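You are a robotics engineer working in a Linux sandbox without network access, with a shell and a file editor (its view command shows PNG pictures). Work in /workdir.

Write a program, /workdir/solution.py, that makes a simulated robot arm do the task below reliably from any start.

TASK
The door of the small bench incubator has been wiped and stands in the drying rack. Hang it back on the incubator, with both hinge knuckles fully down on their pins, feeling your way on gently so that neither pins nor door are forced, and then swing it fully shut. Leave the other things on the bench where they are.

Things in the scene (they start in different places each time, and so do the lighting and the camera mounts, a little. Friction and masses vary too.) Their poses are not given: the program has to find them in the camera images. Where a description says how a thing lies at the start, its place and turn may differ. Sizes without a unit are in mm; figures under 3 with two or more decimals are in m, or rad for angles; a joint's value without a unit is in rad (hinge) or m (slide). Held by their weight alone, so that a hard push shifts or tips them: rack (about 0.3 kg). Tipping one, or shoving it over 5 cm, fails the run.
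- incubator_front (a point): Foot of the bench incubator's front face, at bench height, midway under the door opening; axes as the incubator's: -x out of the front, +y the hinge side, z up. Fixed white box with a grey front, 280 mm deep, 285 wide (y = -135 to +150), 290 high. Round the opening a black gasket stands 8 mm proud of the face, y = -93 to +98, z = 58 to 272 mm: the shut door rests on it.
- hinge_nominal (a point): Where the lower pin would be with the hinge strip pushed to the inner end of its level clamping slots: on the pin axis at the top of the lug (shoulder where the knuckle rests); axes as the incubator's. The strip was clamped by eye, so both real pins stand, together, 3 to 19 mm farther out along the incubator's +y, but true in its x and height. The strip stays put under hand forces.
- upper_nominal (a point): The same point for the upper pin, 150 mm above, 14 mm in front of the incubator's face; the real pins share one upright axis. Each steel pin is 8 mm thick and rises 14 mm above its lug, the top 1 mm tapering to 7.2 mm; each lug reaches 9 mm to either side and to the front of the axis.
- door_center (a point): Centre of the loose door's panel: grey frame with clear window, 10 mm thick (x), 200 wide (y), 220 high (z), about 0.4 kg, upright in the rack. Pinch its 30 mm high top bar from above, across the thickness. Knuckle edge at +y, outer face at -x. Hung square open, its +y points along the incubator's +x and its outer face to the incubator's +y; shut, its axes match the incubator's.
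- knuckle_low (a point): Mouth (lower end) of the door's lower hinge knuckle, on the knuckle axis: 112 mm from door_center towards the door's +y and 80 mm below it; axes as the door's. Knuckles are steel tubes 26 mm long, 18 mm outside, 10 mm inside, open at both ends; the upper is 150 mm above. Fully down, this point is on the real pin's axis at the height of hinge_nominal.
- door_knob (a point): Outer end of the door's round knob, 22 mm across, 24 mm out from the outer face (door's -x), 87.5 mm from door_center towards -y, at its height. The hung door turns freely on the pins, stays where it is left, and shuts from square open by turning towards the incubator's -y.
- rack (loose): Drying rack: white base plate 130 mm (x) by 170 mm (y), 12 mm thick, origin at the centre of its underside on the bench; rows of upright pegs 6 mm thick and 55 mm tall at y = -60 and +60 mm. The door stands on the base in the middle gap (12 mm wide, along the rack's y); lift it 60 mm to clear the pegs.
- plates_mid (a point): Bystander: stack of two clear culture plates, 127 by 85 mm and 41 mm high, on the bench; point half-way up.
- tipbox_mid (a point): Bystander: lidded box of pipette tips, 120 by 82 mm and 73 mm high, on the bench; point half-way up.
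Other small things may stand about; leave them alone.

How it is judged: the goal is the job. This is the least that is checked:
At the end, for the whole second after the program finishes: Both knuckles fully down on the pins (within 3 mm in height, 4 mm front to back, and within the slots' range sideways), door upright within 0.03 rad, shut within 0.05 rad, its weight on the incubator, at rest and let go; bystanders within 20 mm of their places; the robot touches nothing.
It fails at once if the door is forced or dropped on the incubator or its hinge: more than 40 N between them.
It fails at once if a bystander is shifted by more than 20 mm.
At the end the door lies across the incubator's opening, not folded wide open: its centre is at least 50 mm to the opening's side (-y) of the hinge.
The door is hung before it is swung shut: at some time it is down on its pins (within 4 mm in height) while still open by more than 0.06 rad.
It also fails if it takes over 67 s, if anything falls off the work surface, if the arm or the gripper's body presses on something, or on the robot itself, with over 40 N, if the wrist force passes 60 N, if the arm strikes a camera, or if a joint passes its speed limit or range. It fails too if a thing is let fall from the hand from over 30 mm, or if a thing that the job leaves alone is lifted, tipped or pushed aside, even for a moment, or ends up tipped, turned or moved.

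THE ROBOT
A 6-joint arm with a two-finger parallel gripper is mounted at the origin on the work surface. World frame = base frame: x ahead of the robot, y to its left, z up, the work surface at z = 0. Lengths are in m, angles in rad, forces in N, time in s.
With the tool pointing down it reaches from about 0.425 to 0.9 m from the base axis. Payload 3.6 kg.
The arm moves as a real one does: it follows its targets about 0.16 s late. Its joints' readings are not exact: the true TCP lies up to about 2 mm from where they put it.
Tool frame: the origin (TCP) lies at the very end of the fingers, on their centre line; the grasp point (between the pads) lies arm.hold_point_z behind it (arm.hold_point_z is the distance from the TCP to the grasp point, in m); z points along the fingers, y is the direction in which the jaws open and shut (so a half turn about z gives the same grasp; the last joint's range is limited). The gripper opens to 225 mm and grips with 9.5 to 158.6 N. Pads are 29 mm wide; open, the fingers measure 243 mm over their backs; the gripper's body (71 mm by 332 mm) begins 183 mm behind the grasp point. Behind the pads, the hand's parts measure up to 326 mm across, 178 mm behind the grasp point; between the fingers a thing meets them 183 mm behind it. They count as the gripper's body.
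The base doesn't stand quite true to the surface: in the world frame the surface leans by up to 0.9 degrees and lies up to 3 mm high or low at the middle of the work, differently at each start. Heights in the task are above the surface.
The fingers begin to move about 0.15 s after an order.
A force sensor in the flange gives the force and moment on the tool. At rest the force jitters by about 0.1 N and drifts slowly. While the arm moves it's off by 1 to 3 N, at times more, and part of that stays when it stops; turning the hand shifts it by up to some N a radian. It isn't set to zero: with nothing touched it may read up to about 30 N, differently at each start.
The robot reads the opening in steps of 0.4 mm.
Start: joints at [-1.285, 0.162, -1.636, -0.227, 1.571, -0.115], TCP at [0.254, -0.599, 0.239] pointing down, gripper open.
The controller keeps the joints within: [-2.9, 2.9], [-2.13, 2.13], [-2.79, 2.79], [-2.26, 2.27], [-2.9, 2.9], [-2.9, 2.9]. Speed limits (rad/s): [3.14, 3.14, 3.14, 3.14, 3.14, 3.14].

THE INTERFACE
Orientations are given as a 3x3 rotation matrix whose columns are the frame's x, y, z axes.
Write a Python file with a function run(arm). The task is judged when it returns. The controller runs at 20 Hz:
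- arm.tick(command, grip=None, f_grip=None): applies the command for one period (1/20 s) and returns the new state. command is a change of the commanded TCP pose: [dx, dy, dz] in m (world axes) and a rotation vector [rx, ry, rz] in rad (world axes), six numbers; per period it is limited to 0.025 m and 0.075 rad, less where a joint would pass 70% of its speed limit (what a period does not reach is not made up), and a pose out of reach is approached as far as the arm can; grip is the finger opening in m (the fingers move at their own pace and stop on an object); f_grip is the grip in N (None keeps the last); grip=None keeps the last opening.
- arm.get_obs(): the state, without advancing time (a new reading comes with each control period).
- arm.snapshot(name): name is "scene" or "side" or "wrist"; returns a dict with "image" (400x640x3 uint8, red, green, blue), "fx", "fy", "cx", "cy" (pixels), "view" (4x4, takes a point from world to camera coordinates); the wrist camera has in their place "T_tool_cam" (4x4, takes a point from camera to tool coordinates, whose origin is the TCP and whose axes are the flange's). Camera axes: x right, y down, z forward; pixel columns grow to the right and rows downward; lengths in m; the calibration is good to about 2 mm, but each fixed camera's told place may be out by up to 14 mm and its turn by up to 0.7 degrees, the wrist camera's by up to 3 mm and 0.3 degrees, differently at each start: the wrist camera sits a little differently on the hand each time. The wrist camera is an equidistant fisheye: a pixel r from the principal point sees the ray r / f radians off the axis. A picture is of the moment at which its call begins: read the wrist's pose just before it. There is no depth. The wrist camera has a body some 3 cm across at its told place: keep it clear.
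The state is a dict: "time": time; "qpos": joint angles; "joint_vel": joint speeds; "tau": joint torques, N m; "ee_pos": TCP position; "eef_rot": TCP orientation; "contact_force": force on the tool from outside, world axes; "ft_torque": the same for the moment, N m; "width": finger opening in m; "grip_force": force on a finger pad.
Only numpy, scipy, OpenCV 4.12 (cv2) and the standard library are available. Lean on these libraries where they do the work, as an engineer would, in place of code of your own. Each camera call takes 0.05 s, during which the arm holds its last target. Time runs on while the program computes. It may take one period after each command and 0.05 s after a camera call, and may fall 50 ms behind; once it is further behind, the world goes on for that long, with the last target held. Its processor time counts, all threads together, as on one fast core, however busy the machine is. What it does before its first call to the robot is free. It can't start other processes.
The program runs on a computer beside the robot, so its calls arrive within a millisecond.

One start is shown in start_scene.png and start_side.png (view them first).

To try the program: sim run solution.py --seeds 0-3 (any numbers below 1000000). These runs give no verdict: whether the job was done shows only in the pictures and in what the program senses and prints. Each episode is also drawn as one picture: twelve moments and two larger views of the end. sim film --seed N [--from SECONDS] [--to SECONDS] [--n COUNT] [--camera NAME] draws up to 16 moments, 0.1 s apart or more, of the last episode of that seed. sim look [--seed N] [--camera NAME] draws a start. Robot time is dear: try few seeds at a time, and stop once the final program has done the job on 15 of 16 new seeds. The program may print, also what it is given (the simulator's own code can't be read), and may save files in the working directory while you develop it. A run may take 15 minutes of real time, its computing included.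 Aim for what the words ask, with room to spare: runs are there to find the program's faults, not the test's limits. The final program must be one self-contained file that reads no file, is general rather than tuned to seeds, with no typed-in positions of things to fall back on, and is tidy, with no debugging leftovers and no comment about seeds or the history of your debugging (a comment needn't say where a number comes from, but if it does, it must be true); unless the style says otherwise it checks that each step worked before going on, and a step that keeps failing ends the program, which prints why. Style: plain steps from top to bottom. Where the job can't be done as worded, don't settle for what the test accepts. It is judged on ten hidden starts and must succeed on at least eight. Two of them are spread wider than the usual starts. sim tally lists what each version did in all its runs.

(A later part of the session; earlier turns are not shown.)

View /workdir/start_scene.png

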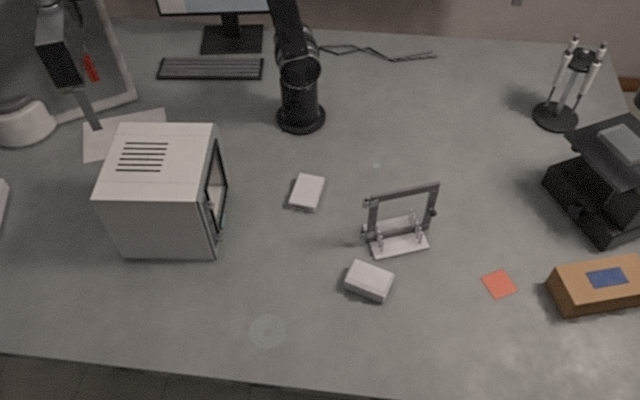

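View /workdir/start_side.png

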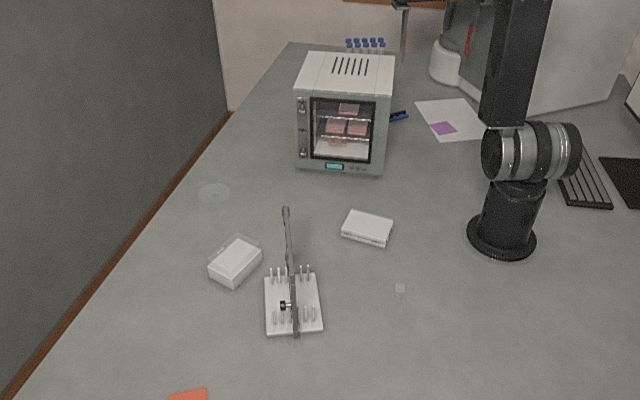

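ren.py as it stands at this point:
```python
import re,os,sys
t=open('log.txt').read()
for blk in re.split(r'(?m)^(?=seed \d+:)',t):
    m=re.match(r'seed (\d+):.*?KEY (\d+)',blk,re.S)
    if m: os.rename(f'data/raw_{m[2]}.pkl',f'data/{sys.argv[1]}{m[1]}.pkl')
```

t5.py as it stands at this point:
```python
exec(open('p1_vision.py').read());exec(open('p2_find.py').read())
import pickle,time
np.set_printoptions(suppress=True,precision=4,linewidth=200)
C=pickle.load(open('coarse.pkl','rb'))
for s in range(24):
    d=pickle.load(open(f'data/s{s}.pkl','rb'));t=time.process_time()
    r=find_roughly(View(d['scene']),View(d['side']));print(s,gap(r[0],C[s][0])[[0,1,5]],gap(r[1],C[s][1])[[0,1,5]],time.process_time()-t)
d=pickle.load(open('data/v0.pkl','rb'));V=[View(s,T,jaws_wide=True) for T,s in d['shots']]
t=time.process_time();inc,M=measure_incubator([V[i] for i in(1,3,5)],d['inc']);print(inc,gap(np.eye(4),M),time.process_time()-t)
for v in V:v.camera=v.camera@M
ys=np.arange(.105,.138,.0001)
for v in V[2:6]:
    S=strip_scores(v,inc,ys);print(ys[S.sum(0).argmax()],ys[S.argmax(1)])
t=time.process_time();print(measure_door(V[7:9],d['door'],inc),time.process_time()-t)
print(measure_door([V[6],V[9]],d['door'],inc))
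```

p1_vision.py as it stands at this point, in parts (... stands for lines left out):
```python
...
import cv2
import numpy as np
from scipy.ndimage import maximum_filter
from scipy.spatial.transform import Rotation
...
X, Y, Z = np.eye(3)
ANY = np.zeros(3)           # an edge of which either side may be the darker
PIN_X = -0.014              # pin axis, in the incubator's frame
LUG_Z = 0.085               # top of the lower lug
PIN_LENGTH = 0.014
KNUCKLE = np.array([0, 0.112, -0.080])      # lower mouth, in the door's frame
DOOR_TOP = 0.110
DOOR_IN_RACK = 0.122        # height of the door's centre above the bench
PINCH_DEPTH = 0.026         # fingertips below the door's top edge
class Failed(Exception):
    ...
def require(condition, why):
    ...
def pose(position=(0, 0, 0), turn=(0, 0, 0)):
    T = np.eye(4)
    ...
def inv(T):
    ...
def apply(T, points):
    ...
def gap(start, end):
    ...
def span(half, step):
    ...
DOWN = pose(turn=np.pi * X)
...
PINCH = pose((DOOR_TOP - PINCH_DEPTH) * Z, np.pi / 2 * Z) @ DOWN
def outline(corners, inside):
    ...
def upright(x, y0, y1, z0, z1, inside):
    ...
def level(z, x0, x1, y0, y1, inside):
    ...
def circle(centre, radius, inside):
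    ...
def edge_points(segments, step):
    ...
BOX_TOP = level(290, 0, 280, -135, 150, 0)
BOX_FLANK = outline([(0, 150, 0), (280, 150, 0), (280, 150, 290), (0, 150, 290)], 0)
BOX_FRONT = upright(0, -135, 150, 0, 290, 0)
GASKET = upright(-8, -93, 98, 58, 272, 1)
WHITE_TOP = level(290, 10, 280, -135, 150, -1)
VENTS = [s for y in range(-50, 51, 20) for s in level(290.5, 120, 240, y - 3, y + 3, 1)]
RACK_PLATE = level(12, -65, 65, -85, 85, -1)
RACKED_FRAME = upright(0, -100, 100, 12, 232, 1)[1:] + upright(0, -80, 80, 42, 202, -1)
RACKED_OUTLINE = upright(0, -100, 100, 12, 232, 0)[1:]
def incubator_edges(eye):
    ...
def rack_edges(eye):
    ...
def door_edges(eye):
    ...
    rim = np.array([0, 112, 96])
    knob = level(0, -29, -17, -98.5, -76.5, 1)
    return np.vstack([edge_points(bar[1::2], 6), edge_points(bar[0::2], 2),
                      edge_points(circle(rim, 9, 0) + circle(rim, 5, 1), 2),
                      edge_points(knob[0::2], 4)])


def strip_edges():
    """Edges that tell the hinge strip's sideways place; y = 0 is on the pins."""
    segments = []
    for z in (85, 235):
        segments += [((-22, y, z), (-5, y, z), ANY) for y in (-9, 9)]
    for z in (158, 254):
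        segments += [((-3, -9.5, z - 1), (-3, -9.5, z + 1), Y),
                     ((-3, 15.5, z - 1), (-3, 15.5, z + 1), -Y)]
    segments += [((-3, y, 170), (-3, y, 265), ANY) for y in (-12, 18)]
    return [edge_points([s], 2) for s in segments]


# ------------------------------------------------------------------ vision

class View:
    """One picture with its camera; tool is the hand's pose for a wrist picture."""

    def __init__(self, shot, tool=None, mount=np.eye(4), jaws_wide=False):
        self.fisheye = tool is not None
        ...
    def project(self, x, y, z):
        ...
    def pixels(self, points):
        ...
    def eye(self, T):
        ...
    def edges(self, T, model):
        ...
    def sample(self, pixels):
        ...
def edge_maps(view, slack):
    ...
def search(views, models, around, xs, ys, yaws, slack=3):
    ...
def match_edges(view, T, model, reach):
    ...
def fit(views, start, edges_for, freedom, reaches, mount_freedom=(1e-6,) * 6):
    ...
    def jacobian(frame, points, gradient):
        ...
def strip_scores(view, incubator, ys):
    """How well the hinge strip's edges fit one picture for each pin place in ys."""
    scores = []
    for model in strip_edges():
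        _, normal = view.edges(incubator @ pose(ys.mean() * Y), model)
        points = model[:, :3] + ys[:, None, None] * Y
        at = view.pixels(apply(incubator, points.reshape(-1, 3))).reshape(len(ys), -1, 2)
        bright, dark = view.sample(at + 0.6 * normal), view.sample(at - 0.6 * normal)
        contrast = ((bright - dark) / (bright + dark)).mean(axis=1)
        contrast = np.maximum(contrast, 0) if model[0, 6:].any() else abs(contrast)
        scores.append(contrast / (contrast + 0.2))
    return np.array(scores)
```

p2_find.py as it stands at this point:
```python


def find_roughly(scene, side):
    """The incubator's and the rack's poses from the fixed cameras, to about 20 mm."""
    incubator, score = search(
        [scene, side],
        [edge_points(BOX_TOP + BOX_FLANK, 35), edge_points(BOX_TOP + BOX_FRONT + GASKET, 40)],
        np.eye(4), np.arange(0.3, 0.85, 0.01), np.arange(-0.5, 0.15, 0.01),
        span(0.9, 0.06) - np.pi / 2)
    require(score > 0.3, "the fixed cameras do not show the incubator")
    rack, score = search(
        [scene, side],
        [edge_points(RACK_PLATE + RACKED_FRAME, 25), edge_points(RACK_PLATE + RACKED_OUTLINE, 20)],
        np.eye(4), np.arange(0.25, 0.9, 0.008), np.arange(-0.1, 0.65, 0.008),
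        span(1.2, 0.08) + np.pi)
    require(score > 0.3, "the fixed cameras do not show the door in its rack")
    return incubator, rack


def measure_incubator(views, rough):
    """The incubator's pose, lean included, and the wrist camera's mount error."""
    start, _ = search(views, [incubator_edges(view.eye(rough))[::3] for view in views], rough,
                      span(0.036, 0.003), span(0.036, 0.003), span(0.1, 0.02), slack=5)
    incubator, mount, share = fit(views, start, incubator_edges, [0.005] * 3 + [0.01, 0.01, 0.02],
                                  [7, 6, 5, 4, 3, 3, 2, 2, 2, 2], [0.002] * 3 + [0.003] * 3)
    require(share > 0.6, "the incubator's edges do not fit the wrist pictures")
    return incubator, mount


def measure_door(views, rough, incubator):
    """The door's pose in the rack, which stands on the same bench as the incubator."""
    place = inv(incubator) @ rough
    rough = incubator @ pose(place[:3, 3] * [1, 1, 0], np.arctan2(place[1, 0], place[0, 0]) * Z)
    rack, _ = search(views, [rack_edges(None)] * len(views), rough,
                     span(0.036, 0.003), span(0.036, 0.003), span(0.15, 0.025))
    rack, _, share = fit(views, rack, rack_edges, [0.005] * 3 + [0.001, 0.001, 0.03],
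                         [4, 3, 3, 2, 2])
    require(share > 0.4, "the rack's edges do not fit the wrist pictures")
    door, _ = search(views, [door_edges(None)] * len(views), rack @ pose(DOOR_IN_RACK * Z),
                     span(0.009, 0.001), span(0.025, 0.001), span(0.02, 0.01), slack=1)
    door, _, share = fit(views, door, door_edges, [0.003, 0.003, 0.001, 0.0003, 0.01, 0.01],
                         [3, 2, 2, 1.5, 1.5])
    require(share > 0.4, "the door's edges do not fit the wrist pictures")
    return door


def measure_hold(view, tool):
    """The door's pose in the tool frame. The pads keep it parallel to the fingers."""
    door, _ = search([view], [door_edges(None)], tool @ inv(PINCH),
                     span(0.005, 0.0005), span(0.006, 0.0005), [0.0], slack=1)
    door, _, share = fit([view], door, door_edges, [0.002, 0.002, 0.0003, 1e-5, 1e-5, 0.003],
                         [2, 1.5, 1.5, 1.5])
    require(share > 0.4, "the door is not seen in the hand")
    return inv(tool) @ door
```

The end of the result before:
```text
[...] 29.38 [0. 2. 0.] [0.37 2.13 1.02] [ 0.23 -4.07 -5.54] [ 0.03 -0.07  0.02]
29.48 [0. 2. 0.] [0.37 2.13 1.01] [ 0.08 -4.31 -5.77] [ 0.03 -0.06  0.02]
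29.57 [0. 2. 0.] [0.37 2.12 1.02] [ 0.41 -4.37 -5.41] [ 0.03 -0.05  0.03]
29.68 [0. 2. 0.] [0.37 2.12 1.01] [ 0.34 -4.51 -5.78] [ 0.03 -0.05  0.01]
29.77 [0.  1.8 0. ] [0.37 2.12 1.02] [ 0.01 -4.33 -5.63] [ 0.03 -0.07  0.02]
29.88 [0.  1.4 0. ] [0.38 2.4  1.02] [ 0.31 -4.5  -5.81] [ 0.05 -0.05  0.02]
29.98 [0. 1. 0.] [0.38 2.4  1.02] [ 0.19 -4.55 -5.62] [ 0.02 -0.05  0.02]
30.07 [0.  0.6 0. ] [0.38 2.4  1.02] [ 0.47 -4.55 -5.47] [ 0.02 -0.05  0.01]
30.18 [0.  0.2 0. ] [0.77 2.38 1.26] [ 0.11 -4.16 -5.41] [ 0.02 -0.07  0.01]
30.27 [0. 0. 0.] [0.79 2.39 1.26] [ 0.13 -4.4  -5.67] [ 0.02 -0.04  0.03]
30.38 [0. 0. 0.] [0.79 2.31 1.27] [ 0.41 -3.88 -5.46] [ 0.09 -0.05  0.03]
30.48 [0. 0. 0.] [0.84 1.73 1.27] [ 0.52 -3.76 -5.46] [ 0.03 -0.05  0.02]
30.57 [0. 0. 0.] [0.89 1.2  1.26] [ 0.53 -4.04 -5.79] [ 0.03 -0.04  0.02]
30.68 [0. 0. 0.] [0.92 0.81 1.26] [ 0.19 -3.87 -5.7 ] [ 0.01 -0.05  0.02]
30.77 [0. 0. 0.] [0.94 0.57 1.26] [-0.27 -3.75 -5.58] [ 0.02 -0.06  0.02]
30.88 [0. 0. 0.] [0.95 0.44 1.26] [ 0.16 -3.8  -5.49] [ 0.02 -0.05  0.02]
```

```bash
cd /workdir; cat > ana.py <<'E'
exec(open('p1_vision.py').read());exec(open('p2_find.py').read())
import pickle,sys
np.set_printoptions(suppress=True,precision=2,linewidth=220)
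def tp(o):
    T=np.eye(4);T[:3,:3]=o['eef_rot'];T[:3,3]=o['ee_pos'];return T
def load(n):
    d=pickle.load(open(f'data/{n}.pkl','rb'));S=d['shots']
    inc,rack=find_roughly(View(S[0][2]),View(S[1][2]))
    V=[View(s,tp(o),jaws_wide=o['width']>.2) for _,o,s in S[2:]]
    inc,M=measure_incubator(V[:3],inc)
    for v,(_,o,s) in zip(V,S[2:]): v.camera=v.camera@M; v.tool=tp(o)
    return d,V,inc,rack
def rect(v,T,o,a,b,n,res):
    A,B=np.meshgrid(np.arange(n)*res,np.arange(n)[::-1]*res)
    P=(np.array(o)+A[...,None]*a+B[...,None]*b)/1e3
    g=np.sqrt(np.maximum(v.sample(v.pixels(apply(T,P.reshape(-1,3))).reshape(n,n,2)),0))
    g=np.clip((g-g.min())/(np.percentile(g,99)-g.min())*255,0,255)
    return cv2.cvtColor(g.astype(np.uint8),cv2.COLOR_GRAY2BGR)
E
cat > t6.py <<'E'
exec(open('ana.py').read())
ys=np.arange(.105,.132,.0001);rows=[]
for n in ('a1','a2'):
    d,V,inc,rack=load(n);r=[]
    for k in (1,6,7):
        v=V[k]
        T,_,q=fit([v],inc,incubator_edges,[.002]*3+[.0005]*3,[3,2,2,2])
        S=strip_scores(v,T,ys);P=np.sqrt(S[0::2]*S[1::2])
        y=ys[P.sum(0).argmax()];w=abs(ys-y)<.002
        print(n,k,gap(inc,T)*1e3,'%.2f %.1f'%(q,y*1e3),(ys[w][S[:,w].argmax(1)]-y)*1e3,S[:,w].max(1))
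        r.append(rect(v,T,(-35,y*1e3-22,235),Y,X,352,.125))
        if k>1:
            H=measure_hold(v,v.tool);print('   held',gap(np.eye(4),PINCH@H)*1e3)
            r.append(rect(v,v.tool@H,(-22,85,96),X,Y,352,.125))
            cv2.circle(r[-1],(176,351-216),72,(0,255,0));cv2.circle(r[-1],(176,351-216),40,(0,255,0))
            cv2.rectangle(r[-2],(176-72,351-96),(176+72,351-256),(0,255,0))
    rows.append(np.hstack(r))
cv2.imwrite('m1.png',np.vstack(rows))
E
python3 t6.py
```

View /workdir/m1.png

```text
a1 1 [-0.21  0.06  0.04  0.09 -0.05 -0.15] 0.94 114.6 [ 1.2 -0.3  0.2 -0.8  0.6 -0.4  0.9 -0.1  0.1 -0.7] [0.62 0.47 0.57 0.42 0.51 0.55 0.64 0.73 0.57 0.11]
a1 6 [-0.39 -0.08 -0.2   0.01 -0.12 -0.15] 0.94 115.2 [-0.3 -1.6  0.3 -0.4 -0.9  1.9  0.7 -0.2  0.5 -0.3] [0.5  0.38 0.7  0.55 0.36 0.44 0.52 0.56 0.37 0.24]
   held [ 1.37  1.54 -0.02 -0.    0.    0.2 ]
a1 7 [-0.28  0.02 -0.12 -0.37 -0.1  -0.06] 0.90 115.6 [ 0.4  0.7 -0.9 -1.3 -0.2  0.5  0.3 -1.9 -0.7 -1.1] [0.18 0.43 0.65 0.63 0.4  0.55 0.47 0.39 0.35 0.37]
   held [-0.46  0.31 -0.03 -0.    0.    0.05]
a2 1 [ 0.03  0.19  0.46  0.08 -0.24 -0.08] 0.97 119.1 [-0.8 -0.2  0.1 -0.5  0.4  1.   1.   0.9  1.5  0.4] [0.49 0.33 0.52 0.35 0.58 0.68 0.75 0.73 0.36 0.46]
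a2 6 [-0.53  0.66 -0.21  0.04  0.09 -0.04] 0.94 119.4 [ 0.2  0.3  0.1 -1.7 -0.5 -0.7  0.7  1.9  0.6  0. ] [0.53 0.38 0.5  0.47 0.41 0.73 0.63 0.52 0.57 0.54]
   held [ 1.1  -0.18  0.02  0.   -0.   -0.53]
a2 7 [-0.51  0.72 -0.22 -0.11  0.14  0.17] 0.87 119.7 [ 0.5 -1.6 -0.3 -0.7  0.4  1.9 -1.9 -0.7  0.4 -0.3] [0.26 0.16 0.62 0.49 0.42 0.47 0.66 0.59 0.63 0.58]
   held [ 1.15  0.21  0.02  0.   -0.   -0.51]
```

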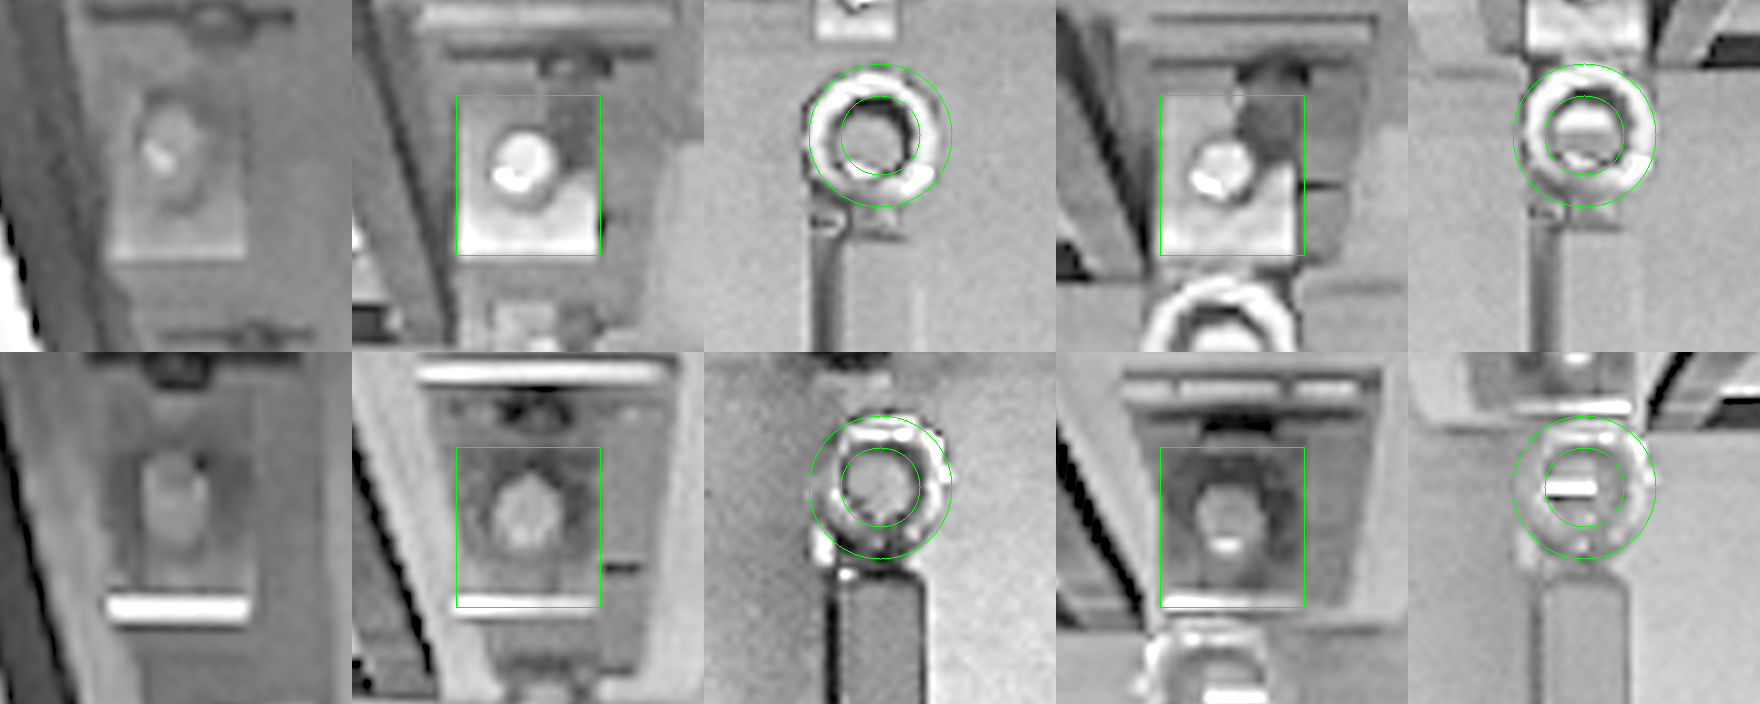

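```bash
cd /workdir; python3 - <<'E'
s=open('p1_vision.py').read()
a=s.index('def strip_edges');b=s.index('# ------------------------------------------------------------------ vision')
s=s[:a]+'''def strip_edges():
    """Left and right edges of the lugs, pins, slots and strip; y = 0 is on the pins."""
    pairs = []
    for z in (85, 235):
        pairs += [((-23, y, z), (-5, y, z), ANY) for y in (-9, 9)]
        pairs += [((-15.5, y, z + 13), (-12.5, y, z + 13), -np.sign(y) * -Y) for y in (-3.8, 3.8)]
    for z in (158, 254):
        pairs += [((-3, y, z - 1), (-3, y, z + 1), -np.sign(y) * Y) for y in (-9.2, 15.7)]
    pairs += [((-3, y, 170), (-3, y, 265), ANY) for y in (-11.5, 18)]
    return [edge_points([segment], 1.5) for segment in pairs]


'''.replace('-np.sign(y) * -Y','np.sign(y) * Y')+s[b:]
s=s.replace("    return np.array(scores)\n","    return np.sqrt(np.multiply(scores[0::2], scores[1::2]))\n")
open('p1_vision.py','w').write(s)
s=open('p2_find.py').read()
s=s[:s.index('def measure_hold')]+'''def measure_hold(views, expected):
    """The door's pose in the tool frame, from pictures placed in that frame."""
    door, _, share = fit(views, expected, door_edges, [0.001, 0.001, 0.0003, 1e-5, 1e-5, 0.002],
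                         [2.5, 2, 1.5, 1.5])
    require(share > 0.4, "the door is not seen in the hand")
    return door


def follow_incubator(view, incubator):
    """The incubator as this picture places it, so that the arm's own error drops out."""
    incubator, _, share = fit([view], incubator, incubator_edges, [0.002] * 3 + [0.0003] * 3,
                              [3, 2, 2, 2])
    require(share > 0.5, "the incubator is not where it was")
    return incubator


def measure_pins(views, incubator):
    """The pins' sideways place on the incubator, from pictures taken square to the strip."""
    ys = np.arange(0.105, 0.133, 0.0001)
    scores = sum(strip_scores(view, follow_incubator(view, incubator), ys).mean(axis=0)
                 for view in views) / len(views)
    require(scores.max() > 0.12, "the hinge strip is not seen")
    return ys[scores.argmax()]
'''
open('p2_find.py','w').write(s)
E
cat > p3_act.py <<'E'


# ------------------------------------------------------------------ motion

class Hand:
    """The arm, with a record of the pose it has been sent to."""

    def __init__(self, arm):
        self.arm = arm
        self.state = arm.get_obs()
        self.aim = self.tool
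        self.mount = np.eye(4)

    @property
    def tool(self):
        T = pose(self.state["ee_pos"])
        T[:3, :3] = self.state["eef_rot"]
        return T

    @property
    def force(self):
        return np.array(self.state["contact_force"])

    def step(self, aim, trim=np.zeros(6), **grip):
        """One period towards aim; trim corrects the command without changing the aim."""
        self.state = self.arm.tick(gap(self.aim, aim) + trim, **grip)
        self.aim = aim

    def rest(self, ticks, **grip):
        """Stand still; returns the force reading at the end."""
        forces = []
        for _ in range(ticks):
            self.step(self.aim, **grip)
            forces.append(self.force)
        return np.mean(forces[-4:], axis=0)

    def follow(self, path, seconds):
        """Run smoothly along path(0..1); stop at any unexpected load."""
        free = self.force
        t = np.linspace(0, 1, int(seconds * 20) + 1)[1:]
        for share in t * t * (3 - 2 * t):
            self.step(path(share))
            require(np.linalg.norm(self.force - free) < 20, "the hand ran into something")

    def move(self, goal, speed=0.3, settle=8):
        """Straight move, with speed as its peak."""
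        start, way = self.aim, gap(self.aim, goal)

        def path(share):
            T = pose(turn=share * way[3:]) @ start
            T[:3, 3] = start[:3, 3] + share * way[:3]
            return T

        seconds = max(np.linalg.norm(way[:3]) / speed, np.linalg.norm(way[3:]) / 0.9)
        self.follow(path, 1.5 * seconds + 0.3)
        if settle:
            self.rest(settle)
            require(np.linalg.norm(gap(self.tool, goal)[:3]) < 0.008, "a pose is out of reach")

    def look(self):
        self.state = self.arm.get_obs()
        return View(self.arm.snapshot("wrist"), self.tool, self.mount, self.state["width"] > 0.2)


def lower_by_feel(hand, seated, up):
    """Lower the door towards the tool pose seated until it meets something.

    Returns the height left. The joints stick and wander for the first few mm
    of a move, so the sideways error is only trimmed out after that.
    """
    free = hand.rest(5)
    start = gap(seated, hand.tool)[:3] @ up
    pressed = 0
    for _ in range(200):
        error = gap(hand.tool, seated)
        height = -error[:3] @ up
        load = hand.force - free
        weight_taken = load @ up
        sideways = load - weight_taken * up
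        threading = 0.002 < height < PIN_LENGTH - 0.003
        pressed = pressed + 1 if weight_taken > (7 if threading else 3) else 0
        if pressed == 2 or np.linalg.norm(load) > 12 or height < -0.005:
            break
        trim = np.zeros(6)
        if height < PIN_LENGTH and np.linalg.norm(sideways) > 1.5:
            trim[:3] = 5e-5 * sideways
        elif PIN_LENGTH < height < start - 0.005:
            trim[:3] = 0.12 * np.clip(error[:3] + height * up, -0.001, 0.001)
            trim[3:] = 0.08 * error[3:]
        speed = 0.012 if height > PIN_LENGTH + 0.006 else 0.007
        hand.step(pose(-speed / 20 * up) @ hand.aim, trim)
        if height<.0175: print('   h %.1f'%(height*1e3),np.round((error[:3]+height*up)[:2]*1e3,2),np.round(error[3:]*1e3,1),np.round(load,1)) if _%3==0 else 0
    print('  stop h %.1f'%(height*1e3),load)
    return height


# ----------------------------------------------------------------- the job

def hung(incubator, pin_y, shift=(0, 0, 0), opening=np.pi / 2):
    """The door's pose on the pins, open by an angle and shifted in the incubator's axes."""
    return incubator @ pose(np.add((PIN_X, pin_y, LUG_Z), shift), -opening * Z) @ pose(-KNUCKLE)


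def survey_incubator(hand, rough):
    """Three pictures with the hand turned differently, which also calibrates the camera."""
    hand.move(pose((0.37 - hand.aim[2, 3]) * Z) @ hand.aim, settle=0)
    views = []
    for place, tilt, yaw in (((-0.06, -0.02, 0.34), 0.45, -0.4),
                             ((-0.07, 0.126, 0.28), 0.6, 0.0),
                             ((-0.16, 0.08, 0.29), 0.0, 0.4)):
        hand.move(rough @ pose(place, yaw * Z) @ pose(turn=-tilt * Y) @ DOWN)
        views.append(hand.look())
    incubator, hand.mount = measure_incubator(views, rough)
    hinge_view = views[1]
    hinge_view.camera = hinge_view.camera @ hand.mount
    return incubator, hinge_view


def survey_door(hand, rack, incubator):
    """Two pictures from either side of the door."""
    views = []
    for x in (-0.06, 0.03):
        hand.move(rack @ pose((x, -0.01, DOOR_IN_RACK + 0.075)) @ PINCH)
        views.append(hand.look())
    return measure_door(views, rack, incubator)


def take_door(hand, door, up):
    """Pinch the top bar and lift the door out. Returns its pose in the tool frame."""
    lean, _ = Rotation.align_vectors([up], [door[:3, 2]])
    top = door @ pose(PINCH[:3, 3])
    top[:3, :3] = lean.as_matrix() @ top[:3, :3]
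    door = top @ pose(-PINCH[:3, 3])
    hand.rest(1, grip=0.05, f_grip=20)
    hand.move(door @ pose(0.045 * Z) @ PINCH, settle=0)
    hand.move(door @ PINCH, speed=0.08, settle=12)
    free = hand.rest(4)
    place = (inv(door) @ hand.tool @ inv(PINCH))[:3, 3]
    held = inv(hand.tool) @ door @ pose(place[0] * X)
    print('grasp',gap(hand.tool,door@PINCH)*1e3)
    hand.rest(12, grip=0.0)
    hand.rest(4, f_grip=140)
    require(0.007 < hand.state["width"] < 0.013, "the fingers did not close on the door")
    hand.move(door @ pose(0.095 * Z) @ PINCH, speed=0.12, settle=0)
    hand.move(door @ pose((0, -0.095, 0.095)) @ PINCH)
    weight = (free - hand.rest(4)) @ up
    print('weight',weight)
    return held


def hang_door(arm):
    hand = Hand(arm)
    incubator, rack = find_roughly(View(arm.snapshot("scene")), View(arm.snapshot("side")))
    incubator, hinge_view = survey_incubator(hand, incubator)
    up = incubator[:3, 2]
    pin_y = measure_pins([hinge_view], incubator)
    print('inc',incubator[:3,3],up,'pin',pin_y)
    door = survey_door(hand, rack, incubator)
    held = take_door(hand, door, up)
    print('held0',gap(np.eye(4),PINCH@held)*1e3)
    v = hand.look(); v.camera = inv(hand.tool) @ v.camera
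    held = measure_hold([v], held)
    print('held1',gap(np.eye(4),PINCH@held)*1e3)

    hand.move(hung(incubator, pin_y, (-0.05, 0, 0.052)) @ inv(held), speed=0.25, settle=0)
    hand.move(hung(incubator, pin_y, (-0.05, 0, 0.034)) @ inv(held), speed=0.1)
    view = hand.look()
    pin_y = measure_pins([hinge_view, view], incubator)
    inc1 = follow_incubator(view, incubator)
    print('pin',pin_y,gap(incubator,inc1)*1e3); incubator=inc1
    hand.move(hung(incubator, pin_y, (-0.002, 0, 0.034)) @ inv(held), speed=0.06)
    print(gap(incubator,follow_incubator(hand.look(), incubator))*1e3,hand.state['time'])
    for dx, dy in ((0, 0), (0, 1.3), (0, -1.3), (-1.3, 0), (1.3, 0)):
        shift = np.array([dx, dy, 0]) / 1000
        seated = hung(incubator, pin_y, shift) @ inv(held)
        hand.move(pose(0.030 * up) @ seated, speed=0.04, settle=0)
        height = lower_by_feel(hand, seated, up)
        if height < 0.003:
            break
        hand.move(pose(0.010 * up) @ hand.aim, speed=0.04, settle=0)
    require(-0.004 < height < 0.003, "the knuckles would not go down on the pins")
    hand.move(pose(0.001*up) @ hand.aim, settle=4)
    hand.look()
    hand.rest(10, grip=0.045)
    hand.look()
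    hand.move(pose(0.045 * up) @ hand.aim, speed=0.15, settle=0)

    def pusher(opening, clear=0.0, lift=0.0):
        return hung(incubator, pin_y, opening=opening) @ pose((-0.014 - clear, -0.04, lift)) @ PINCH

    hand.rest(1, grip=0.0, f_grip=20)
    hand.move(pusher(np.pi / 2, 0.02, 0.045), speed=0.15, settle=0)
    hand.move(pusher(np.pi / 2, 0.02), speed=0.15, settle=0)
    first, last = np.pi / 2 + 0.13, 0.12
    hand.follow(lambda s: pusher(first + s * (last - first)), 3.5)
    free = hand.rest(8)
    for opening in np.arange(last, -0.08, -0.004):
        hand.step(pusher(opening))
        push = (free - hand.force) @ incubator[:3, 0]
        at=apply(inv(incubator),hand.tool[:3,3])
        if push > 4: break
    print('shut',opening,push,at,hand.state['time'])
    hand.move(pusher(0, 0.015), speed=0.1, settle=0)
    hand.move(pusher(0, 0.015, 0.06), speed=0.15)
    hand.look()


def run(arm):
    try:
        hang_door(arm)
    except Failed as reason:
        print("Stopped:", reason)
E
cat > go.sh <<'E'
cat p1_vision.py p2_find.py p3_act.py wrap.py > dev.py; sim run dev.py --seeds $1 > log.txt; python3 ren.py $2; cat log.txt
E
sh go.sh 3-4 b
```

```text
seed 3: ran (29.49 s, 1.19 s of it while the program computed)
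  peaks (forces smoothed over 0.04 s; joint_speed as a share of its limit): {'wrist_N': 8.56, 'joint_speed': 0.37}
  printed:
    inc [ 0.5003 -0.1887 -0.0053] [-0.0184 -0.0029  0.9998] pin 0.11130000000000018
    grasp [-0.0825  0.1058 -0.5673  0.479  -0.0403  0.0483]
    weight 5.562416609453378
    held0 [-0.     -0.1517 -0.5659 -0.4747  0.0803  0.0396]
    held1 [ 0.4012  0.3868 -0.5437 -0.4747  0.0804  0.0759]
    pin 0.11080000000000016 [-0.1876  0.1692 -0.2145  0.064  -0.0073  0.0132]
    [-0.1042 -0.029  -0.3976 -0.0117  0.01    0.1231] 22.9917
       h 16.9 [0.06 0.28] [ 0.8 -0.1  0. ] [-0.1  0.1  0.6]
       h 15.8 [0.05 0.29] [ 0.8 -0.1  0. ] [-0.   0.4  0.5]
       h 14.8 [-0.02 -0.04] [-0.1  0.1 -0. ] [-0.1  0.2  0.6]
       h 13.7 [-0.04 -0.1 ] [-0.3  0.1 -0. ] [-0.  -0.1  0.5]
       h 12.7 [-0.03 -0.1 ] [-0.3  0.1 -0. ] [ 0.  -0.7  0.9]
       h 11.6 [-0.03 -0.1 ] [-0.3  0.1 -0. ] [ 0.2 -0.4  0.4]
       h 10.6 [-0.03 -0.1 ] [-0.3  0.1 -0. ] [ 0.  -0.   0.1]
       h 9.5 [-0.03 -0.09] [-0.3  0.1  0. ] [-0.   0.   0.3]
       h 8.5 [-0.03 -0.09] [-0.3  0.1  0. ] [-0.1 -0.   0.3]
       h 7.4 [-0.03 -0.08] [-0.3  0.1  0. ] [-0.1  0.1  0.4]
       h 6.4 [-0.03 -0.07] [-0.3  0.1 -0. ] [ 0.2 -0.   0.6]
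       h 5.3 [-0.03 -0.07] [-0.3  0.1 -0. ] [-0.1 -0.3  0.4]
       h 4.3 [-0.03 -0.05] [-0.3  0.1  0. ] [ 0.4 -0.5  0.7]
       h 3.2 [-0.03 -0.05] [-0.3  0.1 -0. ] [ 0.2 -0.4  0.6]
       h 2.2 [-0.02 -0.04] [-0.3  0.1 -0. ] [-0.  -0.7  0.5]
       h 1.1 [-0.02 -0.03] [-0.3  0.1 -0. ] [-0.2 -0.7  0.3]
       h 0.1 [-0.02 -0.02] [-0.3  0.1  0. ] [-0.3 -0.4  0.3]
       h -1.0 [-0.03 -0.04] [-0.3  0.1 -0.1] [-0.5 -1.8  0.2]
       h -2.0 [-0.05 -0.39] [-0.3  0.1 -0.6] [-0.3 -0.9  0.4]
       h -3.1 [-0.05 -0.41] [-0.3  0.1 -0.7] [-0.1 -1.1  0.4]
       h -4.0 [-0.13 -0.37] [-0.3  0.3 -0.7] [-0.8 -0.5  2.7]
      stop h -4.3 [-0.8735 -0.3898  5.607 ]
    Stopped: the knuckles would not go down on the pins
    KEY 77916510
seed 4: ran (31.68 s, 1.03 s of it while the program computed)
  peaks (forces smoothed over 0.04 s; joint_speed as a share of its limit): {'wrist_N': 7.55, 'joint_speed': 0.37}
  printed:
    inc [ 0.5557 -0.1621  0.0022] [0.0052 0.002  1.    ] pin 0.11940000000000041
    grasp [-0.085   0.2307 -0.5458  0.7612  0.4747 -0.0707]
    weight 5.275047425878259
    held0 [-0.     -0.3145 -0.5455 -0.8972  0.0238 -0.0658]
    held1 [-0.2183 -0.2704 -0.5579 -0.8972  0.0232 -1.4062]
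    pin 0.1189000000000004 [0.1097 0.4713 0.1046 0.048  0.0572 0.0548]
    [-0.6797 -0.4502 -0.3795  0.2069 -0.0784  0.0021] 25.2333
       h 16.9 [0.07 0.07] [ 0.5 -0.9 -0. ] [ 0.2 -0.   0.2]
       h 15.3 [-0.02 -0.22] [-0.4 -1.4 -0. ] [-0.3 -0.5  0.2]
       h 14.1 [-0.07 -0.31] [-0.7 -1.3 -0. ] [-0.5 -0.4  0.4]
       h 13.0 [-0.06 -0.33] [-0.7 -1.1 -0. ] [-0.3 -0.5  0.4]
       h 11.9 [-0.05 -0.34] [-0.7 -1.  -0. ] [-0.5 -0.4  0.7]
       h 10.9 [-0.05 -0.36] [-0.7 -1.  -0. ] [-0.9 -0.7 -0.2]
       h 9.8 [-0.05 -0.36] [-0.7 -1.  -0. ] [-0.3 -0.8 -0.2]
       h 8.8 [-0.05 -0.37] [-0.7 -1.  -0. ] [-0.3 -0.8  0. ]
       h 7.7 [-0.06 -0.38] [-0.7 -1.  -0. ] [-0.2 -0.9 -0. ]
       h 6.7 [-0.05 -0.38] [-0.7 -1.  -0. ] [-0.6 -1.   0.3]
       h 5.6 [-0.05 -0.38] [-0.7 -1.  -0. ] [-0.4 -0.3  0.2]
       h 4.6 [-0.03 -0.01] [-0.7 -1.   0.5] [-1.  -0.4 -0. ]
       h 3.5 [-0.03 -0.  ] [-0.7 -1.   0.5] [-0.5  0.3 -0. ]
       h 2.5 [-0.03 -0.01] [-0.7 -1.   0.5] [-0.5 -0.2 -0.4]
       h 1.4 [-0.02 -0.01] [-0.7 -1.   0.5] [-0.6 -0.  -0.5]
       h 0.4 [-0.03 -0.01] [-0.7 -1.   0.6] [-1.  -0.6 -0.5]
       h -0.7 [-0.02 -0.02] [-0.7 -1.   0.5] [-0.7 -0.8 -0.9]
       h -1.7 [-0.03 -0.02] [-0.7 -1.  -0.5] [-0.3 -0.8 -0.2]
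       h -2.8 [-0.03 -0.02] [-0.7 -1.  -0.5] [-0.4 -0.6 -0.3]
       h -3.8 [-0.03 -0.02] [-0.7 -1.  -0.5] [-0.4 -0.2 -0.3]
       h -4.9 [-0.03 -0.02] [-0.7 -1.  -0.5] [-0.2  0.3 -0.8]
      stop h -5.2 [-0.1713  0.2322 -0.9031]
    Stopped: the knuckles would not go down on the pins
    KEY 75492740
seed 3 drawn, picture: /workdir/pics/film_31_3.png
seed 4 drawn, picture: /workdir/pics/film_31_4.png
2 run
```

```bash
cd /workdir; cat > t7.py <<'E'
exec(open('ana.py').read())
rows=[]
for n,y in (('b3',111),('b4',119.2),('a1',115),('a2',119.3)):
    d,V,inc,rack=load(n);r=[]
    D=measure_door(V[3:5],rack,inc);print(n,(inv(inc)@D)[:3,3]*1e3)
    D2,_,q=fit(V[3:5],D,door_edges,[.003,.003,.01,.0003,.01,.01],[3,2,2,1.5,1.5,1.5]);print(gap(D,D2)*1e3,q)
    for k in (1,2,6):
        T=follow_incubator(V[k],inc)
        for z in (235,85):
            r.append(rect(V[k],T,(-32,y-18,z),Y,X,288,.125));cv2.rectangle(r[-1],(144-72,287-72),(144+72,287-232),(0,255,0))
    rows.append(np.hstack(r))
cv2.imwrite('m1.png',np.vstack(rows))
E
python3 t7.py; sim film --seed 4 --from 27 --to 32 --n 4 --camera side
```

View /workdir/m1.png

View /workdir/pics/film_31_4.png

```text
b3 [-369.07   78.42  118.32]
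[ 0.23 -0.06  0.62  0.22 -2.04 -1.54] 0.7245762711864406
b4 [-481.29 -125.44  116.83]
[-0.29  0.14  0.08 -0.8   1.29  0.97] 0.809322033898305
a1 [-372.18   -6.85  117.91]
[ 0.16 -0.2   1.57  0.03 -0.02 -1.48] 0.6864406779661016
a2 [-551.73 -109.62  120.66]
[-0.08 -0.15  0.56  0.01  1.1  -0.45] 0.7245762711864406
picture: /workdir/pics/part_0_4.png
```

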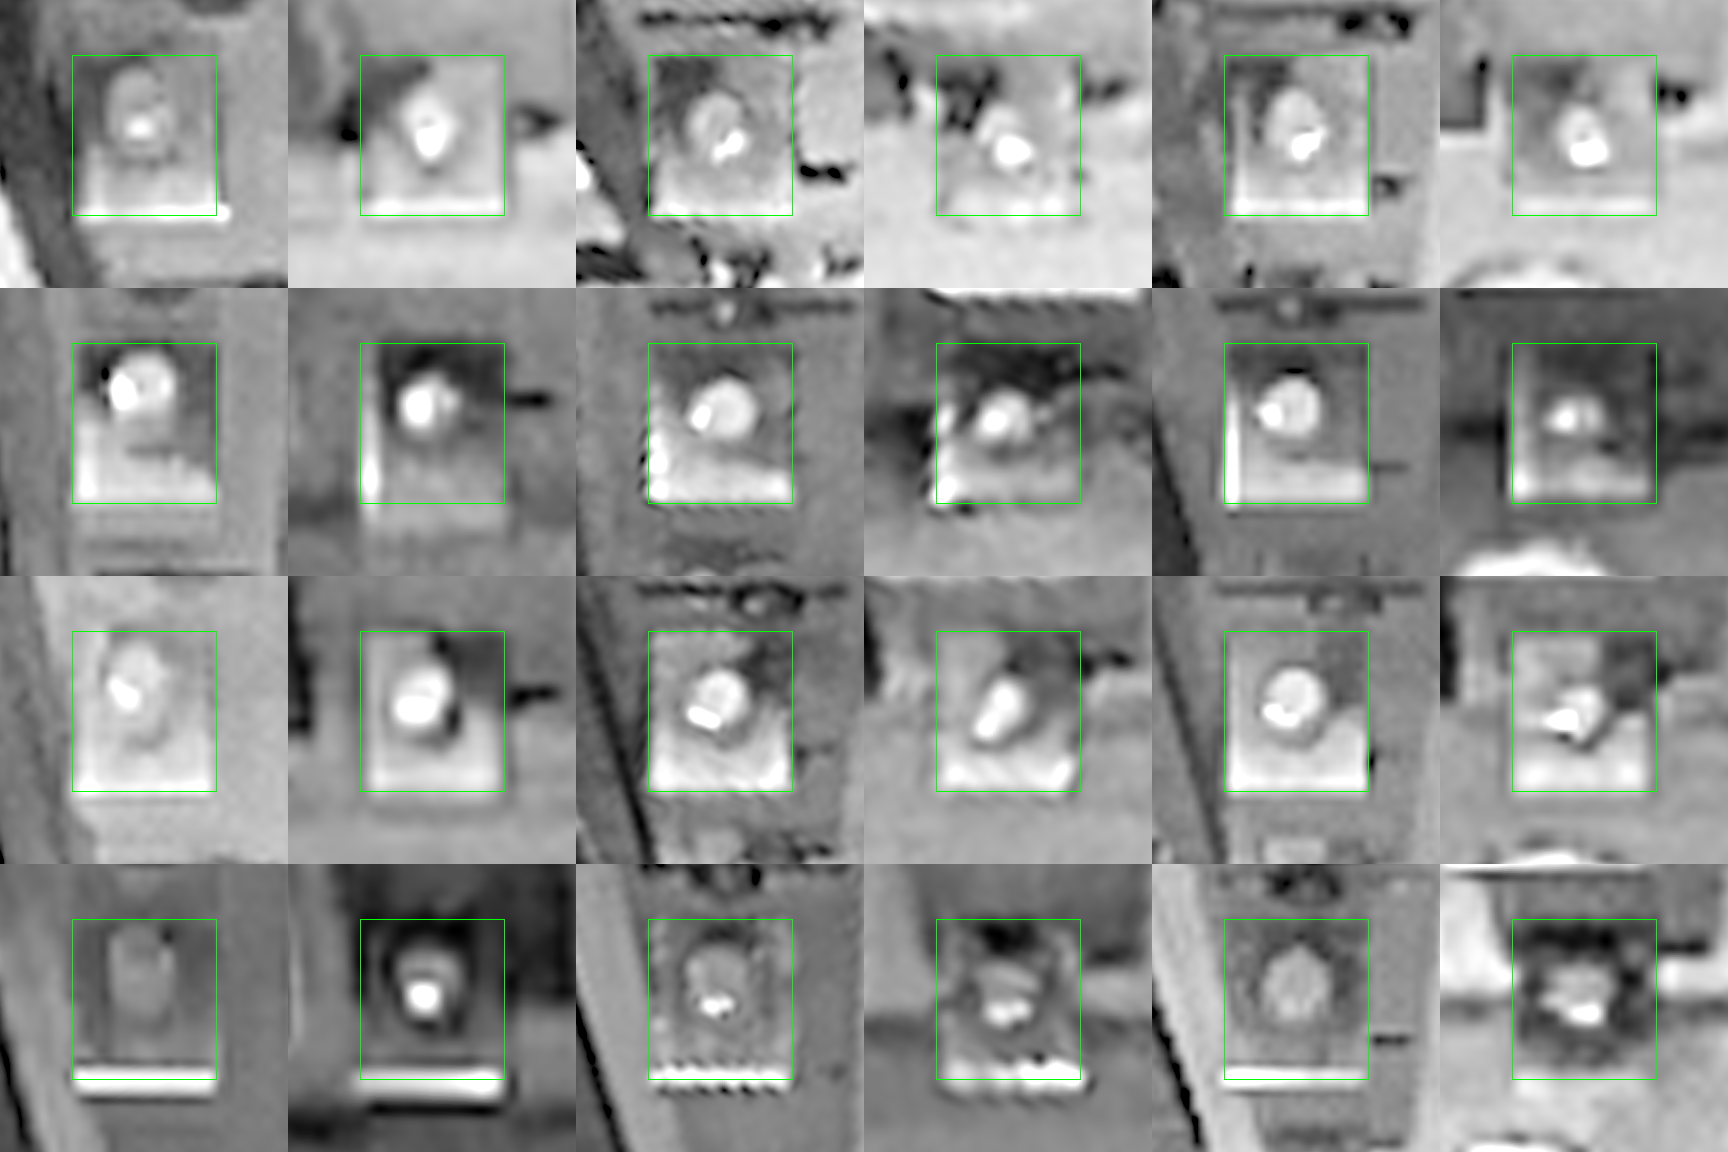

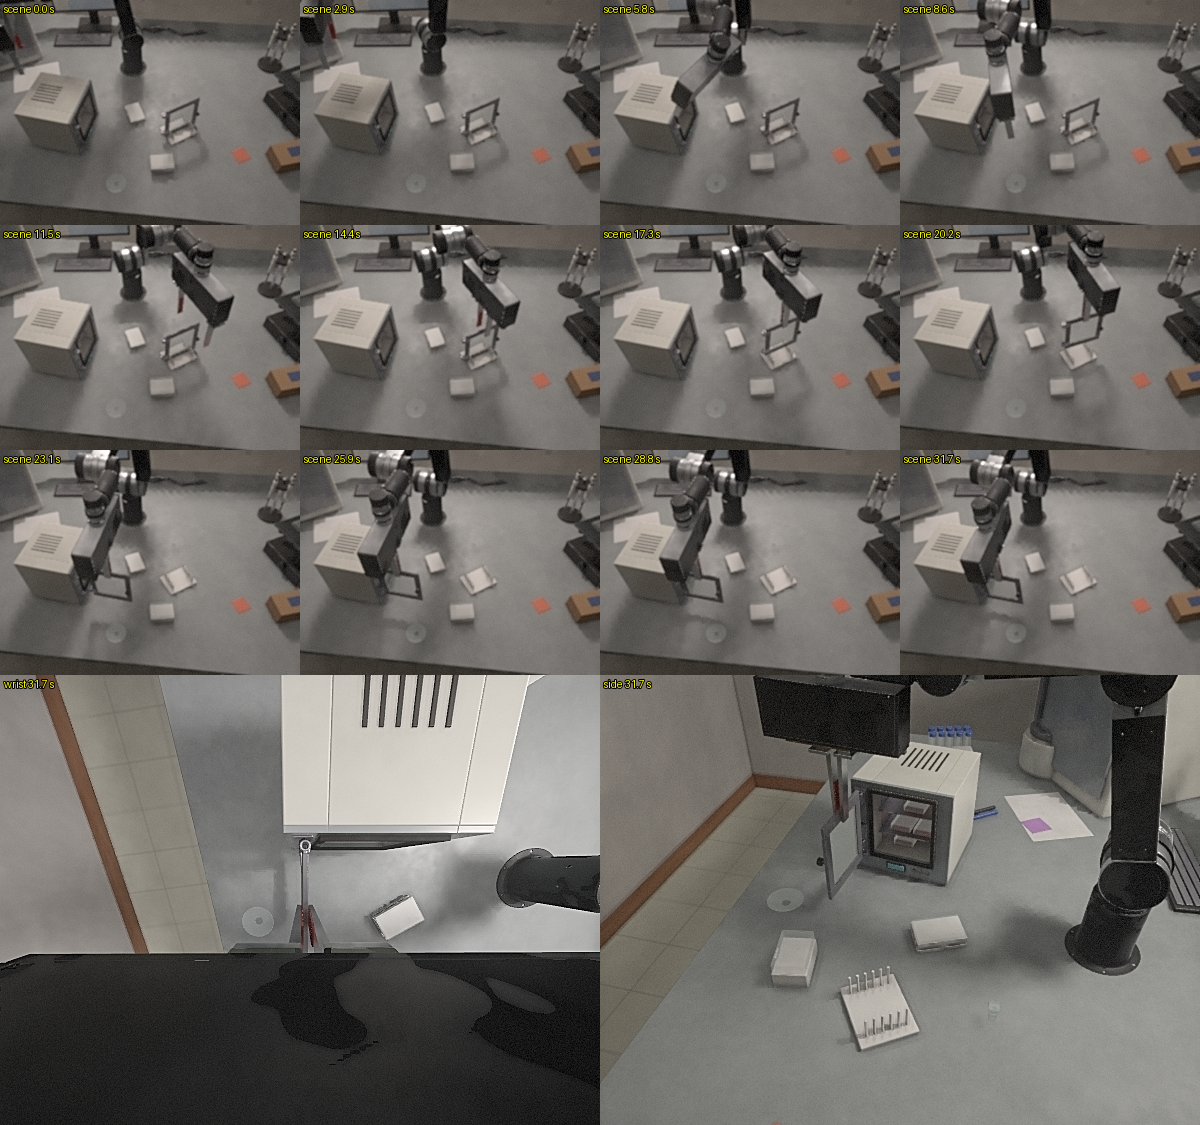

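```bash
cd /workdir; cat > t8.py <<'E'
exec(open('ana.py').read())
rows=[]
for n in ('b3','b4','a1','a2'):
    d,V,inc,rack=load(n)
    D=measure_door(V[3:5],rack,inc);print(n,(inv(inc)@D)[:3,3]*1e3, 'mount',gap(d['shots'][2][2]['T_tool_cam'],inv(V[0].tool)@V[0].camera)*1e3)
    for k in (3,4,5):
        if n[0]=='b' and k==5: 
            R0=D@pose(-.122*Z)
        else:
            D2,_,q=fit([V[k]],D,door_edges,[.003,.003,.02,.0003,.0003,.01],[3,2,2,1.5,1.5,1.5]);print('  door',k,gap(D,D2)[:3]*1e3,'%.2f'%q,end='')
        R,_=search([V[k]],[rack_edges(0)],D@pose(-.122*Z),span(.01,.002),span(.02,.002),[0.])
        R,_,q=fit([V[k]],R,rack_edges,[.003,.003,.02,.003,.003,.01],[3,2,2,1.5,1.5,1.5]);print('  rack',(inv(D)@R)[:3,3]*1e3,'%.2f'%q)
    for k in (0,1,2,6):
        T,_,q=fit([V[k]],inc,incubator_edges,[.02]*6,[3,2,2,2,2]);print('  inc',k,gap(inc,T)*1e3)
    r=[]
    for k,T in ((3,D),(4,D)):
        v=V[k];im=cv2.resize(cv2.cvtColor(v.grey.astype(np.uint8),cv2.COLOR_GRAY2BGR),None,fx=5,fy=5,interpolation=cv2.INTER_CUBIC)
        P=v.pixels(apply(T,door_edges(0)[:,:3]))
        for u in P: cv2.circle(im,tuple(np.round((u+.5)*5-.5).astype(int).tolist()),1,(0,255,0),-1)
        c=int(P[:,0].mean()*5);r.append(im[350:1450,c-130:c+90])
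    rows+=r
cv2.imwrite('m1.png',np.hstack(rows))
E
python3 t8.py
```

View /workdir/m1.png

```text
b3 [-369.07   78.42  118.32] mount [ 0.26 -0.63  0.91 -2.67  0.14 -1.4 ]
  door 3 [-0.42  0.02  0.08] 0.76  rack [   0.82   -2.5  -122.04] 0.83
  door 4 [ 0.34 -0.12  0.64] 0.74  rack [   0.45   -2.81 -123.8 ] 0.94
  rack [   2.17   -1.98 -122.67] 0.96
  inc 0 [ 0.17 -0.24 -0.09 -0.56  0.62  0.44]
  inc 1 [ 0.21  0.44  0.41  0.6  -1.56 -0.15]
  inc 2 [-0.22 -0.14 -0.5   0.01  0.26 -0.32]
  inc 6 [-0.03  0.43 -0.24  0.76 -0.71  0.34]
b4 [-481.29 -125.44  116.83] mount [ 0.08  0.65 -1.88  0.93 -0.44  0.32]
  door 3 [0.18 0.14 1.24] 0.85  rack [   0.97    9.42 -123.79] 0.89
  door 4 [-0.25  0.4  -0.61] 0.77  rack [   0.49    9.59 -123.37] 0.93
  rack [   2.34    9.65 -123.25] 0.96
  inc 0 [-0.03 -0.26 -0.15 -0.65  0.32  0.45]
  inc 1 [-0.15  0.22  0.14  0.96  0.49 -1.13]
  inc 2 [-0.    0.08 -0.03 -0.06 -0.2   0.41]
  inc 6 [-0.51  0.66  0.11  0.74  3.19  0.25]
a1 [-372.18   -6.85  117.91] mount [ 2.12  1.67 -0.29  0.61 -0.81 -1.67]
  door 3 [ 0.15 -0.21  1.12] 0.61  rack [   1.69    6.01 -123.93] 0.90
  door 4 [ 0.06 -0.16  2.19] 0.71  rack [   1.12    5.88 -122.61] 0.93
  door 5 [-0.2  -0.99 -4.7 ] 0.82  rack [   1.44    5.94 -122.56] 0.93
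  inc 0 [ 0.04 -0.14  0.18 -0.13  1.02  0.15]
  inc 1 [-0.23  0.21  0.    0.44  0.01 -0.64]
  inc 2 [ 0.08 -0.05 -0.17 -0.3  -0.74  0.05]
  inc 6 [-0.09 -0.   -0.19  0.19 -1.44 -0.5 ]
a2 [-551.73 -109.62  120.66] mount [ 1.89  0.49 -0.13  2.31  1.42 -2.99]
  door 3 [ 0.22 -0.44  1.8 ] 0.75  rack [  -0.34    1.17 -122.61] 0.86
  door 4 [ 0.16  0.28 -0.69] 0.72  rack [  -0.67    1.45 -122.26] 0.94
  door 5 [-0.06 -0.08  5.88] 0.62  rack [  -0.47    1.78 -124.19] 0.95
  inc 0 [ 0.04 -0.26 -0.31 -0.4   0.62  0.18]
  inc 1 [ 0.56  0.4   0.54  0.32 -1.96  0.3 ]
  inc 2 [-0.56 -0.06 -0.2   0.02  1.2  -0.35]
  inc 6 [-0.97  0.74 -0.38  0.33  1.71 -0.63]
```

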